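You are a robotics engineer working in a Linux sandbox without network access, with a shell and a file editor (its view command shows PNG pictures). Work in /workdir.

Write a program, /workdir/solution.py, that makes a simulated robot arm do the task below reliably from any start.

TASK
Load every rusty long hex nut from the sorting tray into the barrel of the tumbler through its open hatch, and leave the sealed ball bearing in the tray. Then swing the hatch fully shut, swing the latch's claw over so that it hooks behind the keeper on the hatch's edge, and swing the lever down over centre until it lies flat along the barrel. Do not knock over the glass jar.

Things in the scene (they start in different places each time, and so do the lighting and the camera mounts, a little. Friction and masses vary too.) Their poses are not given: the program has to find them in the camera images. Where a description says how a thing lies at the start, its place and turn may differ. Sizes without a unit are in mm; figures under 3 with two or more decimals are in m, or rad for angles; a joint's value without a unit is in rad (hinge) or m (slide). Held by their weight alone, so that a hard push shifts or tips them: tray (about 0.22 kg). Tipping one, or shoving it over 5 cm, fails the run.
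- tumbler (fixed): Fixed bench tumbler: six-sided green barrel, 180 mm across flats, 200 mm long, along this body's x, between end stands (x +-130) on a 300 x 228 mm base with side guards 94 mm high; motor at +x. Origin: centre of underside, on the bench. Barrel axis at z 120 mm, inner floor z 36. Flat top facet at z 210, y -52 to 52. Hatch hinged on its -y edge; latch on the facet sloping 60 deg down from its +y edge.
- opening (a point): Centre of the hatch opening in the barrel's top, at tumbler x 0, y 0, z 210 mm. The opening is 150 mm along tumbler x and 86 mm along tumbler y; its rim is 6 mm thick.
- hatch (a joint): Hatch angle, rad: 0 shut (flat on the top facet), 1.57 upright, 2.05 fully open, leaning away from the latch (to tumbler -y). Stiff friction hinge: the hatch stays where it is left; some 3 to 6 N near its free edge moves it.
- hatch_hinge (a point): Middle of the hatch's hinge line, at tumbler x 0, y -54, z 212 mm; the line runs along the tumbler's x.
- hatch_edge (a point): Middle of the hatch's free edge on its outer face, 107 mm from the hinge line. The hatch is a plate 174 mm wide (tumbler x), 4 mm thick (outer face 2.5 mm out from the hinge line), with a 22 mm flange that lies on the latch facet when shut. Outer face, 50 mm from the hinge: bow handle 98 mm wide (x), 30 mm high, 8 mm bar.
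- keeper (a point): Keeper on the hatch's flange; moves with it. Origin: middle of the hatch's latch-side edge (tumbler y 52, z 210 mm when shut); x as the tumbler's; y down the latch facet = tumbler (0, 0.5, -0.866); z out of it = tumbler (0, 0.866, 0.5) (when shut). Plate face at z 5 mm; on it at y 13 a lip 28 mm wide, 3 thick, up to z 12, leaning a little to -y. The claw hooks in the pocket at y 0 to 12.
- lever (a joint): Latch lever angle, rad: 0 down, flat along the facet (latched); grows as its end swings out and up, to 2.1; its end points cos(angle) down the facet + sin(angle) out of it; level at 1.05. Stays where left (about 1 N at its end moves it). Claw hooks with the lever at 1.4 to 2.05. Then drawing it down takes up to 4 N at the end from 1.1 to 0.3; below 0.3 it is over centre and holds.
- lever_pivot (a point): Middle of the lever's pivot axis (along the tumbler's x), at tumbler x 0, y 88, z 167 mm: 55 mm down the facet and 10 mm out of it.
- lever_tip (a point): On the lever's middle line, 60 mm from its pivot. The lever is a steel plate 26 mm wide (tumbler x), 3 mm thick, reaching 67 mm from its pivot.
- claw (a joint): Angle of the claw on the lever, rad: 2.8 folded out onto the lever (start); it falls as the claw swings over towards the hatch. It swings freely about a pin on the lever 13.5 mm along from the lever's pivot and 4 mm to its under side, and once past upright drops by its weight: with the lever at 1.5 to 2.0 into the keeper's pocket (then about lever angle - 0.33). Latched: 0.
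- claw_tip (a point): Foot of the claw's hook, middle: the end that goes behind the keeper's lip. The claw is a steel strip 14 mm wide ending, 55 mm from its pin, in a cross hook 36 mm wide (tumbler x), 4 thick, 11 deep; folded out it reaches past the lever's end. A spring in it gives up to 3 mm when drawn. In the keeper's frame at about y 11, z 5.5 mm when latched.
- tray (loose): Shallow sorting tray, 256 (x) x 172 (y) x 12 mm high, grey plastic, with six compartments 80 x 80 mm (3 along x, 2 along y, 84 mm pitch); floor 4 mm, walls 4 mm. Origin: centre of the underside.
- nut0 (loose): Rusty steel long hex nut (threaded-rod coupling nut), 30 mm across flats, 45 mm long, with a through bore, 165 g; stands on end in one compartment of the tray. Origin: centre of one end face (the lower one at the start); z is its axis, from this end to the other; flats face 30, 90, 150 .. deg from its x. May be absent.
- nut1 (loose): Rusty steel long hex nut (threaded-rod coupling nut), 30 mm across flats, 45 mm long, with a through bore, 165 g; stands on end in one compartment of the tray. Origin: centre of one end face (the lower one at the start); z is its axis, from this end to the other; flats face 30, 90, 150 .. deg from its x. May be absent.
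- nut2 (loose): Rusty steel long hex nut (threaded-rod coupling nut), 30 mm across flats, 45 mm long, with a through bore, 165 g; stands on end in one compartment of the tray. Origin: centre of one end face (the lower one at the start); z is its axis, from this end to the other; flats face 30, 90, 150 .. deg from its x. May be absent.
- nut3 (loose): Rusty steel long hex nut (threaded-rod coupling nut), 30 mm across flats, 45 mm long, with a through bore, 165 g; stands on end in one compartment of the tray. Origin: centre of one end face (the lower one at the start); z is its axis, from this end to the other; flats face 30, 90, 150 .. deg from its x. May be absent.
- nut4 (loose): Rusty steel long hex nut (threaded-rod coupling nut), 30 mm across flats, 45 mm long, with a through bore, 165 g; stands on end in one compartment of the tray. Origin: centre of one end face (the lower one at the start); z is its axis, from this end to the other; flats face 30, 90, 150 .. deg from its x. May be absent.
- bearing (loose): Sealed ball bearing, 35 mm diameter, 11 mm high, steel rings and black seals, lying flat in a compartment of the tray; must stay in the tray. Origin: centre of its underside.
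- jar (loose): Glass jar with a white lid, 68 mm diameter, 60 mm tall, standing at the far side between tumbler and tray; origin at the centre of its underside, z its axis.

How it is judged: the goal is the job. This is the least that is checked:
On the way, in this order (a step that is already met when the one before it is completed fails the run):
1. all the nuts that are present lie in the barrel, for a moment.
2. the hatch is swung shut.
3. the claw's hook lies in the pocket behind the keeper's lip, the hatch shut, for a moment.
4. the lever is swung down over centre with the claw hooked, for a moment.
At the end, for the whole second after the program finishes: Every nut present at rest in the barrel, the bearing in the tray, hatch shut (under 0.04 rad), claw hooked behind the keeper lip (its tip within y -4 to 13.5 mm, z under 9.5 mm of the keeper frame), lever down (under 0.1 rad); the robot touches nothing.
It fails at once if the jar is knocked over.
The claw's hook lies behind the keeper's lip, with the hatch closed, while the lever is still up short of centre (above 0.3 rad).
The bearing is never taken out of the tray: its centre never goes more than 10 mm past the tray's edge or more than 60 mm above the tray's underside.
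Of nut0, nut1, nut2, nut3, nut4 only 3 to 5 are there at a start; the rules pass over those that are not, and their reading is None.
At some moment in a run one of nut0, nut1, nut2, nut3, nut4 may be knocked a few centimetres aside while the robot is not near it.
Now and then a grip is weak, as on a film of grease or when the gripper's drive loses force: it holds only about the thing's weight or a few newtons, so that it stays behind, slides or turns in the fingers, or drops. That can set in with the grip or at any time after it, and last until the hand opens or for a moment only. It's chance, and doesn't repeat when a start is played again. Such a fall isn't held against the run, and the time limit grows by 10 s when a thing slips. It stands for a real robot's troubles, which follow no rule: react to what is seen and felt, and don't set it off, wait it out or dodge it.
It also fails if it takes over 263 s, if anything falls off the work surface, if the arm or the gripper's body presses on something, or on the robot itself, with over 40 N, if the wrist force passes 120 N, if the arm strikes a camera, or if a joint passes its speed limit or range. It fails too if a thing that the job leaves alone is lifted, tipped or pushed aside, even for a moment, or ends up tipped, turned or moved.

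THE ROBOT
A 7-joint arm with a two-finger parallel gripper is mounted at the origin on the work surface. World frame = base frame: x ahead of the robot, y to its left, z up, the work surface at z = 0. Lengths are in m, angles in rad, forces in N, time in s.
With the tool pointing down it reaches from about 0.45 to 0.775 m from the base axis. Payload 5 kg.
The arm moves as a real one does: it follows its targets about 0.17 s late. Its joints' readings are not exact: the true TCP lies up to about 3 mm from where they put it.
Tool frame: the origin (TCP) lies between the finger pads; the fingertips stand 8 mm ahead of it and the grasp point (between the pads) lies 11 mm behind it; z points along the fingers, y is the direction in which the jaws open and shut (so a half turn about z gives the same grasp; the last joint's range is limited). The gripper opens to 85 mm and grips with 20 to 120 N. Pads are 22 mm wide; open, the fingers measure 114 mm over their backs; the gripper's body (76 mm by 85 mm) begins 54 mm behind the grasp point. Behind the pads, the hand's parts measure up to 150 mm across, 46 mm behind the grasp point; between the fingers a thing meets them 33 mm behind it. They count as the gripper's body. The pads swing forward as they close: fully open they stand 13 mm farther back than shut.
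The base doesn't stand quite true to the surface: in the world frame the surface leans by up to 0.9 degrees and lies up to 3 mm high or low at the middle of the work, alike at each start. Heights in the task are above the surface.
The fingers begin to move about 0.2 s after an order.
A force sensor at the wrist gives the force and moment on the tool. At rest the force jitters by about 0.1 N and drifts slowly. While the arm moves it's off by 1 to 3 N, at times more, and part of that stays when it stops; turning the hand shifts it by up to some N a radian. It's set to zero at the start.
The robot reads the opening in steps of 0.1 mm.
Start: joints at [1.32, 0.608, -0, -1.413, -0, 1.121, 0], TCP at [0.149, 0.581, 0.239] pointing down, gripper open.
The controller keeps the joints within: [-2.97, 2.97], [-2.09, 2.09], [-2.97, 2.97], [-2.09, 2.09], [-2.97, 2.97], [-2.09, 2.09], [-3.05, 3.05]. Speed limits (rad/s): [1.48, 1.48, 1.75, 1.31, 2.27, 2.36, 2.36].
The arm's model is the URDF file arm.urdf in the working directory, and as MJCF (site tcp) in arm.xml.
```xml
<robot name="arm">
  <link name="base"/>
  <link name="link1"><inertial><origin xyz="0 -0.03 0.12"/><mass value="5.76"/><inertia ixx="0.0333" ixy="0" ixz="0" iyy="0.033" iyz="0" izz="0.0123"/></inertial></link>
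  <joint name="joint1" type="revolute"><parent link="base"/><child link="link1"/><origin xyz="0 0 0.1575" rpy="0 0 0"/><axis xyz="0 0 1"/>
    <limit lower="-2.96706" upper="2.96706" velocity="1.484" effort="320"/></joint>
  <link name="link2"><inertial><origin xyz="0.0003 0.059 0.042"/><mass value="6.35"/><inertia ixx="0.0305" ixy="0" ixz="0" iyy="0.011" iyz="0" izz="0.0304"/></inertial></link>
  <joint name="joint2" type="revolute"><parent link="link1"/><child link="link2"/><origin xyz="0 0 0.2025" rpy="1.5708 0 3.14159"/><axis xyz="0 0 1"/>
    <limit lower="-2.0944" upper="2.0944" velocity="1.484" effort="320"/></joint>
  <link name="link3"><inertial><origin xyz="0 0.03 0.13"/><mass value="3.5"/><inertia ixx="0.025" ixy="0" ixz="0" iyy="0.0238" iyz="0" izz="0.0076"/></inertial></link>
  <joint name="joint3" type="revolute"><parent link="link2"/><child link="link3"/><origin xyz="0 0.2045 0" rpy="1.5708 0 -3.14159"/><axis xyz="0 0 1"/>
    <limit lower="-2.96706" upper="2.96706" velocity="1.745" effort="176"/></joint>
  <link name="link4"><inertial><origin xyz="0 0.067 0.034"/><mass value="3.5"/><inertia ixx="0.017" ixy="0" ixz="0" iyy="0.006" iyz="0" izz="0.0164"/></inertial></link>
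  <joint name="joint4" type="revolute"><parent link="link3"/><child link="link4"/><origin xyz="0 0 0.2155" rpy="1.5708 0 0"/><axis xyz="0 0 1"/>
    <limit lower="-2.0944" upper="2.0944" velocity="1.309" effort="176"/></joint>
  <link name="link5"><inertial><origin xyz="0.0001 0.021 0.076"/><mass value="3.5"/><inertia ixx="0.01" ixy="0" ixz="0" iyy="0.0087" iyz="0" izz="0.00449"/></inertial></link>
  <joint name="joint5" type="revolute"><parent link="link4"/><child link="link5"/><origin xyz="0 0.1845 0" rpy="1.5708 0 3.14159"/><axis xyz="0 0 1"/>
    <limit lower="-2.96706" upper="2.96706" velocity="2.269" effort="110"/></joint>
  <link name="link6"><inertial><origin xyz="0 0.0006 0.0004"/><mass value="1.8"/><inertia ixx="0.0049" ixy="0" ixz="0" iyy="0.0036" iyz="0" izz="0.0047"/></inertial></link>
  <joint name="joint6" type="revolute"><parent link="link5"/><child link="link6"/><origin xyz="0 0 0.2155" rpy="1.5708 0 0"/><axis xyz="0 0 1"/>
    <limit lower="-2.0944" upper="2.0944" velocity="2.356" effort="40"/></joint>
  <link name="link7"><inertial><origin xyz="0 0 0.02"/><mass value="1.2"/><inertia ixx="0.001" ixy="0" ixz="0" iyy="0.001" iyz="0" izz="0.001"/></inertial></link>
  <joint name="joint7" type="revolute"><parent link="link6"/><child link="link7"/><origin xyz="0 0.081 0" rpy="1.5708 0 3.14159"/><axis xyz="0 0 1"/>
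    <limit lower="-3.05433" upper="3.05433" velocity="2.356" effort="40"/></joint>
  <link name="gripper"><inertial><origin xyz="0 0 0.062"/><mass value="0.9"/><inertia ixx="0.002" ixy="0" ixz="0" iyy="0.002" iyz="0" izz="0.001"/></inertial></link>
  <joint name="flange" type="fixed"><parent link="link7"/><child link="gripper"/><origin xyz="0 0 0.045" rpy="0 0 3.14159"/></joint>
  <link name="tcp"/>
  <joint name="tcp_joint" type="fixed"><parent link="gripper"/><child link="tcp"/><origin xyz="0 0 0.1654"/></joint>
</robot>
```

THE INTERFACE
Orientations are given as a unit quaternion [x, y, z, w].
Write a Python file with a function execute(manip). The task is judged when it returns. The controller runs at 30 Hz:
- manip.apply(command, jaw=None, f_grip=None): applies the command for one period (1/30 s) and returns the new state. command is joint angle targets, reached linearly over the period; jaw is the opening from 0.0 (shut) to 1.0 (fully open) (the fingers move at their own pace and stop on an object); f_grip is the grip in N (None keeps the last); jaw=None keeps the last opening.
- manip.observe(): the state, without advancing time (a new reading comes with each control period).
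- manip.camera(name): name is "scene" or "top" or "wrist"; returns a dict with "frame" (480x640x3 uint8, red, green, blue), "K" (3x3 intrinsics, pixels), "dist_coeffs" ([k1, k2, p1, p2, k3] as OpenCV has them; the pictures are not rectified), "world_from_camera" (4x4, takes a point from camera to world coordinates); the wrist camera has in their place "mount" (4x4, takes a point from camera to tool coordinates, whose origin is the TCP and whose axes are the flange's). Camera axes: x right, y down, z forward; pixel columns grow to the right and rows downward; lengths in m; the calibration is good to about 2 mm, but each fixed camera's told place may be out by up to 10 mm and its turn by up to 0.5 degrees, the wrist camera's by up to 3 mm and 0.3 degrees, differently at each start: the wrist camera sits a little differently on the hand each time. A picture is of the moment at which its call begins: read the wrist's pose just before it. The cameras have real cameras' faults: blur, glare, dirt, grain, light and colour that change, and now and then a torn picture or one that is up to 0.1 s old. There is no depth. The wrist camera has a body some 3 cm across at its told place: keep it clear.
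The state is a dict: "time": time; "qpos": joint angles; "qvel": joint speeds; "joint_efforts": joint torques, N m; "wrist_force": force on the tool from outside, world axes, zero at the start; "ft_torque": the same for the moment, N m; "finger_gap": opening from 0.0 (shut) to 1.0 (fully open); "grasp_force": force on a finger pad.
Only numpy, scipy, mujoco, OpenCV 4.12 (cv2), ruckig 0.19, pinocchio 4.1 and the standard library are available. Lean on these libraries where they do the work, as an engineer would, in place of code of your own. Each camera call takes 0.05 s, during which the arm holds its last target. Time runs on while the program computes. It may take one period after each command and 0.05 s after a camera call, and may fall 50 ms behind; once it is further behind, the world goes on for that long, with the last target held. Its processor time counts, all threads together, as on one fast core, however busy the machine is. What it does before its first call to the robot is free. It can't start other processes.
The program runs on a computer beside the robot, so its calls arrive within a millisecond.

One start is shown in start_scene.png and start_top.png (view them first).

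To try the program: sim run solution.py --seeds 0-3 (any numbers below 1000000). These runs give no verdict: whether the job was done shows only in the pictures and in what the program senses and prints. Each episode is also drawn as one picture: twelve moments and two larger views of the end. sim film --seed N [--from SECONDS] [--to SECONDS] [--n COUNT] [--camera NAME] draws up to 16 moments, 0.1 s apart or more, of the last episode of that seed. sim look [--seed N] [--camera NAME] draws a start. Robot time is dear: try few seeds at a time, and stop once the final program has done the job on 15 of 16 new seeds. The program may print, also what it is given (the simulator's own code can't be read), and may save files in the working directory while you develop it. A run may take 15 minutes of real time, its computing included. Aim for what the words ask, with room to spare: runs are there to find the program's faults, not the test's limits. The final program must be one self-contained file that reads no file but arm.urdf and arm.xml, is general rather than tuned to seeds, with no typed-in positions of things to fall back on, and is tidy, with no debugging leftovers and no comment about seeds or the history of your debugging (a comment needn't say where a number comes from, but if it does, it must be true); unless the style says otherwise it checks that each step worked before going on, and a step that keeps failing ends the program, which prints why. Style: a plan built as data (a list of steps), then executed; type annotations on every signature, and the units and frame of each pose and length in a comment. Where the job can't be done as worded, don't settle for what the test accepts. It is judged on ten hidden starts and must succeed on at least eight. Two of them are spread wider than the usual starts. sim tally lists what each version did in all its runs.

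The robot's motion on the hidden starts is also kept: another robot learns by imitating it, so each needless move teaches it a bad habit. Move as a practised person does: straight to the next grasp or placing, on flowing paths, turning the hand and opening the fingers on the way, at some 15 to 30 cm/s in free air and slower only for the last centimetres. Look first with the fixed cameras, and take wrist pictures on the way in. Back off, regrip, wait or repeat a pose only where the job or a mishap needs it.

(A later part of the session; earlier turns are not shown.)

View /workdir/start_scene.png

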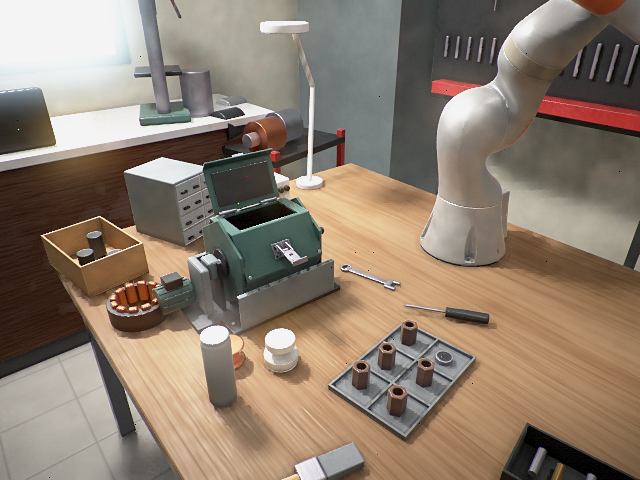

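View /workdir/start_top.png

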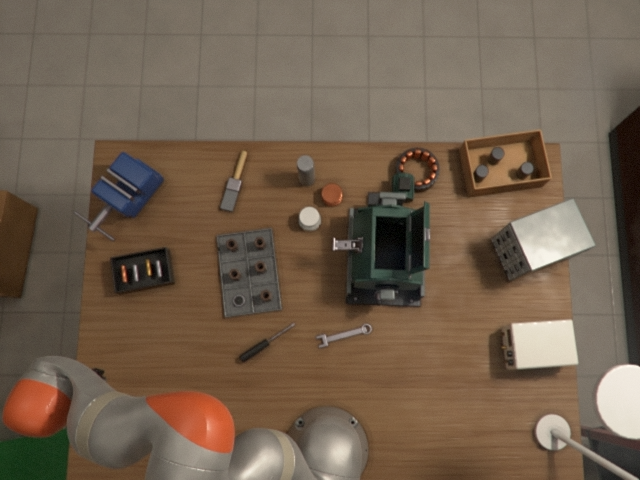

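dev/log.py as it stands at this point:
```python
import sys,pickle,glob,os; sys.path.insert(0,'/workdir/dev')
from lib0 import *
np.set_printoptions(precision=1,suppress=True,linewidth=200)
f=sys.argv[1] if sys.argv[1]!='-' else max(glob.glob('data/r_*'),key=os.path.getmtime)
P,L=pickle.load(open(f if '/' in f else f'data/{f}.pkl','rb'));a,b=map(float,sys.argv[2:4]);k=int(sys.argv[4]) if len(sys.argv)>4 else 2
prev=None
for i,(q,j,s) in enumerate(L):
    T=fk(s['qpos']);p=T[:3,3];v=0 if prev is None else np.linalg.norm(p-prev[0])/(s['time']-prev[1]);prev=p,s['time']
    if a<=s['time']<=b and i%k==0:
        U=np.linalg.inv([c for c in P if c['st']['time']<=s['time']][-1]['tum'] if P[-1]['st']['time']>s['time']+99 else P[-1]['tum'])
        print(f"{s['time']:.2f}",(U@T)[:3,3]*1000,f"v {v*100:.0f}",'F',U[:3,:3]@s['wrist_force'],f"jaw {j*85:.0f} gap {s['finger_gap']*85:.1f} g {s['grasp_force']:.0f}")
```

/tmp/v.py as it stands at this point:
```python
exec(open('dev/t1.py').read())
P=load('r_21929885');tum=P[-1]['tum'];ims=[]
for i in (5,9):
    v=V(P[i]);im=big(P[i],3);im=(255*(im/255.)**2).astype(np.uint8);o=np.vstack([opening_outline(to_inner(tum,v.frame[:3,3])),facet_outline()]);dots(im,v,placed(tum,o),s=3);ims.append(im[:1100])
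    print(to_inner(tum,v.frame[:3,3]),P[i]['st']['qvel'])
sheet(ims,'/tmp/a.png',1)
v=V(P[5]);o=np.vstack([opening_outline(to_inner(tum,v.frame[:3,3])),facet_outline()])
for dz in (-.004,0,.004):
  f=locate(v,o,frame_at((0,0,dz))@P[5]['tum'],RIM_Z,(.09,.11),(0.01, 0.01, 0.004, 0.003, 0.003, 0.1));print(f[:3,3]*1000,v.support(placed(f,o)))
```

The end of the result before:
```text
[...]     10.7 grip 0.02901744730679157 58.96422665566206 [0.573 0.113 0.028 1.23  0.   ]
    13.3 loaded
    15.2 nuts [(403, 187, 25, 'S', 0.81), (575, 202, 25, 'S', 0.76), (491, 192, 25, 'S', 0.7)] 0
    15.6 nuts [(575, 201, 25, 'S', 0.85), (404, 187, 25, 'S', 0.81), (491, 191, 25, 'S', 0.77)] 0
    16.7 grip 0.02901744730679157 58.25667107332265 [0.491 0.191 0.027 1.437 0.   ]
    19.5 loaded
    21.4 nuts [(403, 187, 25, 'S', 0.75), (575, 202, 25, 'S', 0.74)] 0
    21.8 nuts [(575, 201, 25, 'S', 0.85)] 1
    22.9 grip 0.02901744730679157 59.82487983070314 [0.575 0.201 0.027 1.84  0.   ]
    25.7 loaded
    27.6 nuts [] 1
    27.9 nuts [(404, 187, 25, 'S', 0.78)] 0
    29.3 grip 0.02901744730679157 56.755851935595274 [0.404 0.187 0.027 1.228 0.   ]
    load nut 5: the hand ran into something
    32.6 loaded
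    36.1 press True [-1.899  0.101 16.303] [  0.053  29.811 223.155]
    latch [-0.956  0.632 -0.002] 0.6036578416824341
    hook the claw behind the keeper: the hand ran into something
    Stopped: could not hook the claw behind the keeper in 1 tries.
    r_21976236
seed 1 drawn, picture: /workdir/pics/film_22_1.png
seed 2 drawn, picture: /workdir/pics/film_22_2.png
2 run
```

```bash
cd /workdir; python dev/log.py r_21971554 24.3 26 1; python dev/log.py r_21976236 29 30.2 1;python dev/log.py r_21976236 35.9 37 1; cat > /tmp/v.py <<'E'
exec(open('dev/t1.py').read())
P=load('r_21976236');Q=load('r_21971554')
W=[c for c in P if c['name']=='wrist']
sheet([big(c,1.5) for c in (W[-3],W[-2],W[-1],Q[-1])],'/tmp/a.png',2)
E
python /tmp/v.py
```

View /tmp/a.png

```text
24.30 [  0.1  28.5 233.2] v 6 F [ 1.8 -0.7  0.9] jaw 0 gap 0.0 g 0
24.33 [  0.2  28.8 231.3] v 6 F [ 1.4 -1.7  0.7] jaw 0 gap 0.0 g 0
24.37 [  0.1  29.1 229.6] v 5 F [ 1.1 -0.4  0. ] jaw 0 gap 0.0 g 0
24.40 [  0.1  29.3 228.1] v 5 F [ 0.9 -0.2 -0. ] jaw 0 gap 0.0 g 0
24.43 [  0.1  29.5 226.7] v 4 F [ 0.9 -0.4  0.3] jaw 0 gap 0.0 g 0
24.47 [  0.1  29.6 225.6] v 3 F [ 1.3 -0.2  0.5] jaw 0 gap 0.0 g 0
24.50 [  0.   29.7 224.6] v 3 F [ 1.8 -0.2  0.3] jaw 0 gap 0.0 g 0
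24.53 [  0.   29.8 223.7] v 3 F [ 1.2  0.2 -0.1] jaw 0 gap 0.0 g 0
24.57 [  0.   29.8 223. ] v 2 F [ 0.5 -0.2  0.4] jaw 0 gap 0.0 g 0
24.60 [  0.1  29.8 222.5] v 2 F [-2.5  1.  20.8] jaw 0 gap 0.0 g 11
24.68 [  0.2  29.8 222.1] v 1 F [-10.3   4.3  49.2] jaw 0 gap 0.0 g 25
24.72 [  0.2  29.8 222.1] v 0 F [-10.8   4.3  48. ] jaw 0 gap 0.0 g 24
24.75 [  0.2  29.8 222.4] v 1 F [-6.9  2.6 28.2] jaw 0 gap 0.0 g 15
24.78 [  0.   29.8 222.8] v 1 F [0.  0.1 1.6] jaw 0 gap 0.0 g 1
24.82 [ -0.1  29.9 223.3] v 2 F [ 0.7  0.8 -0.4] jaw 0 gap 0.0 g 0
24.85 [ -0.3  30.  224. ] v 2 F [0.7 0.6 0.5] jaw 0 gap 0.0 g 0
24.88 [ -0.3  30.  224.5] v 2 F [0.7 0.5 0.3] jaw 0 gap 0.0 g 0
24.92 [ -0.4  30.1 225. ] v 1 F [0.6 0.7 0.2] jaw 0 gap 0.0 g 0
24.95 [ -0.5  30.1 225.3] v 1 F [0.8 0.7 0. ] jaw 0 gap 0.0 g 0
24.98 [ -0.5  30.1 225.5] v 1 F [ 0.8  0.4 -0.1] jaw 0 gap 0.0 g 0
25.02 [ -0.5  30.1 225.7] v 1 F [0.8 0.3 0.1] jaw 0 gap 0.0 g 0
25.05 [ -0.6  30.1 225.8] v 0 F [0.7 0.6 0.1] jaw 0 gap 0.0 g 0
25.08 [ -0.6  30.1 225.8] v 0 F [0.9 0.6 0.2] jaw 0 gap 0.0 g 0
29.00 [-126.5  347.4   36.2] v 6 F [ 0.5 -0.2  0.1] jaw 0 gap 48.0 g 0
29.03 [-126.5  347.4   34.5] v 5 F [-0.  -0.6 -0.6] jaw 0 gap 48.0 g 0
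29.07 [-126.5  347.4   33.1] v 4 F [ 0.7 -1.1 -0.9] jaw 0 gap 48.0 g 0
29.10 [-126.6  347.4   31.9] v 3 F [ 0.3 -0.9 -0.5] jaw 0 gap 48.0 g 0
29.13 [-126.6  347.4   31.1] v 2 F [ 0.4 -0.4 -0.5] jaw 0 gap 48.0 g 0
29.17 [-126.6  347.4   30.5] v 2 F [-0.  -0.2 -0.2] jaw 0 gap 44.4 g 0
29.20 [-126.6  347.4   30.1] v 1 F [-0.2 -0.7  0.1] jaw 0 gap 39.7 g 0
29.23 [-126.6  347.4   29.8] v 1 F [-0.  -0.7  0.5] jaw 0 gap 34.8 g 0
29.27 [-126.6  347.4   29.6] v 1 F [2.5 0.4 7.9] jaw 0 gap 29.9 g 9
29.30 [-126.5  347.4   29.6] v 0 F [-5.8 -2.9 31. ] jaw 0 gap 29.0 g 57
29.33 [-126.5  347.4   29.6] v 0 F [-6.  -2.8 31.9] jaw 0 gap 29.0 g 57
29.37 [-126.5  347.5   29.6] v 0 F [-6.5 -3.  34.2] jaw 0 gap 29.0 g 57
29.40 [-126.5  347.4   29.6] v 0 F [-6.8 -3.1 35.1] jaw 0 gap 29.0 g 57
29.43 [-126.5  347.4   29.6] v 0 F [-6.4 -2.9 32.5] jaw 0 gap 29.0 g 57
29.47 [-126.6  347.4   29.8] v 0 F [-1.5 -1.6  7.8] jaw 0 gap 29.0 g 58
29.50 [-126.7  347.3   30.2] v 1 F [ 0.8 -0.1 -1.8] jaw 0 gap 28.9 g 59
29.53 [-126.9  347.3   30.9] v 2 F [ 0.5 -0.  -1.3] jaw 0 gap 28.9 g 59
29.57 [-127.   347.2   31.6] v 2 F [-0.1 -0.3 -1.2] jaw 0 gap 28.9 g 59
29.60 [-127.1  347.2   32.1] v 2 F [-0.  -0.6 -1.4] jaw 0 gap 28.9 g 59
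29.63 [-127.1  347.2   32.6] v 1 F [-0.1 -0.7 -1.4] jaw 0 gap 28.9 g 59
29.67 [-127.2  347.1   32.8] v 1 F [-0.4 -0.3 -1.4] jaw 0 gap 28.9 g 59
29.70 [-127.2  347.1   33.1] v 1 F [-0.2 -0.1 -1.5] jaw 0 gap 28.9 g 59
29.73 [-127.3  347.1   33.2] v 0 F [-0.2 -0.1 -1.6] jaw 0 gap 28.9 g 59
29.77 [-127.3  347.1   33.3] v 0 F [-0.3 -0.2 -1.7] jaw 0 gap 28.9 g 59
29.80 [-127.3  347.1   33.4] v 0 F [-0.2 -0.3 -1.7] jaw 0 gap 28.9 g 59
29.83 [-127.3  347.1   33.4] v 0 F [-0.2 -0.3 -1.8] jaw 0 gap 28.9 g 59
29.87 [-127.3  347.1   33.4] v 0 F [-0.3 -0.4 -1.8] jaw 0 gap 28.9 g 59
29.90 [-127.3  347.1   33.5] v 0 F [-0.3 -0.3 -1.8] jaw 0 gap 28.9 g 59
29.93 [-127.3  347.1   33.5] v 0 F [-0.4 -0.5 -2. ] jaw 0 gap 28.9 g 59
29.97 [-127.3  347.1   33.6] v 0 F [-0.5 -0.6 -2. ] jaw 0 gap 28.9 g 59
30.00 [-127.3  347.1   33.9] v 1 F [-0.3 -0.8 -2.4] jaw 0 gap 28.9 g 59
30.03 [-127.4  347.1   34.6] v 2 F [-0.3 -0.9 -2.8] jaw 0 gap 28.9 g 59
30.07 [-127.4  347.1   35.7] v 3 F [ 0.5 -0.6 -3.6] jaw 0 gap 28.9 g 59
30.10 [-127.3  347.1   37.6] v 6 F [-0.3 -1.2 -4. ] jaw 0 gap 28.9 g 59
30.13 [-127.4  347.1   40.2] v 8 F [-0.6 -0.4 -3.2] jaw 0 gap 28.9 g 59
30.17 [-127.3  347.1   43.6] v 10 F [-1.   0.3 -2.9] jaw 0 gap 28.9 g 59
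30.20 [-127.2  347.1   47.7] v 13 F [-0.9  0.3 -3.4] jaw 0 gap 28.9 g 59
35.90 [  0.1  29.3 228.1] v 5 F [ 0.9 -0.   0.1] jaw 0 gap 0.0 g 0
35.93 [  0.1  29.5 226.7] v 4 F [ 0.5 -0.4  0.2] jaw 0 gap 0.0 g 0
35.97 [  0.1  29.6 225.6] v 3 F [ 0.1 -0.5 -0.1] jaw 0 gap 0.0 g 0
36.00 [  0.   29.7 224.6] v 3 F [ 0.7 -0.5  1. ] jaw 0 gap 0.0 g 0
36.03 [  0.   29.7 223.8] v 2 F [ 0.4 -0.2  0.7] jaw 0 gap 0.0 g 0
36.07 [  0.   29.8 223.1] v 2 F [-0.4 -0.2  0.5] jaw 0 gap 0.0 g 0
36.10 [  0.1  29.8 222.5] v 2 F [-1.9  0.1 16.3] jaw 0 gap 0.0 g 9
36.18 [  0.2  29.8 222.1] v 1 F [-10.6   2.4  44.1] jaw 0 gap 0.0 g 22
36.22 [  0.2  29.8 222.1] v 0 F [-10.9   2.1  42.9] jaw 0 gap 0.0 g 22
36.25 [  0.1  29.8 222.4] v 1 F [-7.1  1.1 24.8] jaw 0 gap 0.0 g 13
36.28 [  0.   29.8 222.8] v 1 F [-0.6 -0.   0.3] jaw 0 gap 0.0 g 0
36.32 [ -0.2  29.9 223.3] v 2 F [-0.3  0.8  0.2] jaw 0 gap 0.0 g 0
36.35 [ -0.3  29.9 224. ] v 2 F [-0.2  0.1  0.2] jaw 0 gap 0.0 g 0
36.38 [ -0.4  29.9 224.5] v 2 F [-0.4  0.4  0.1] jaw 0 gap 0.0 g 0
36.42 [ -0.5  29.9 225. ] v 1 F [-0.3 -0.1 -0.3] jaw 0 gap 0.0 g 0
36.45 [ -0.6  30.  225.3] v 1 F [-0.4 -0.2 -0. ] jaw 0 gap 0.0 g 0
36.48 [ -0.6  29.9 225.5] v 1 F [-0.5 -0.1  0.3] jaw 0 gap 0.0 g 0
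36.52 [ -0.7  30.  225.7] v 0 F [-0.3  0.1 -0. ] jaw 0 gap 0.0 g 0
36.55 [ -0.7  30.  225.8] v 0 F [-0.1  0.2  0.2] jaw 0 gap 0.0 g 0
36.58 [ -0.7  30.  225.8] v 0 F [-0.1  0.2  0.1] jaw 0 gap 0.0 g 0
```

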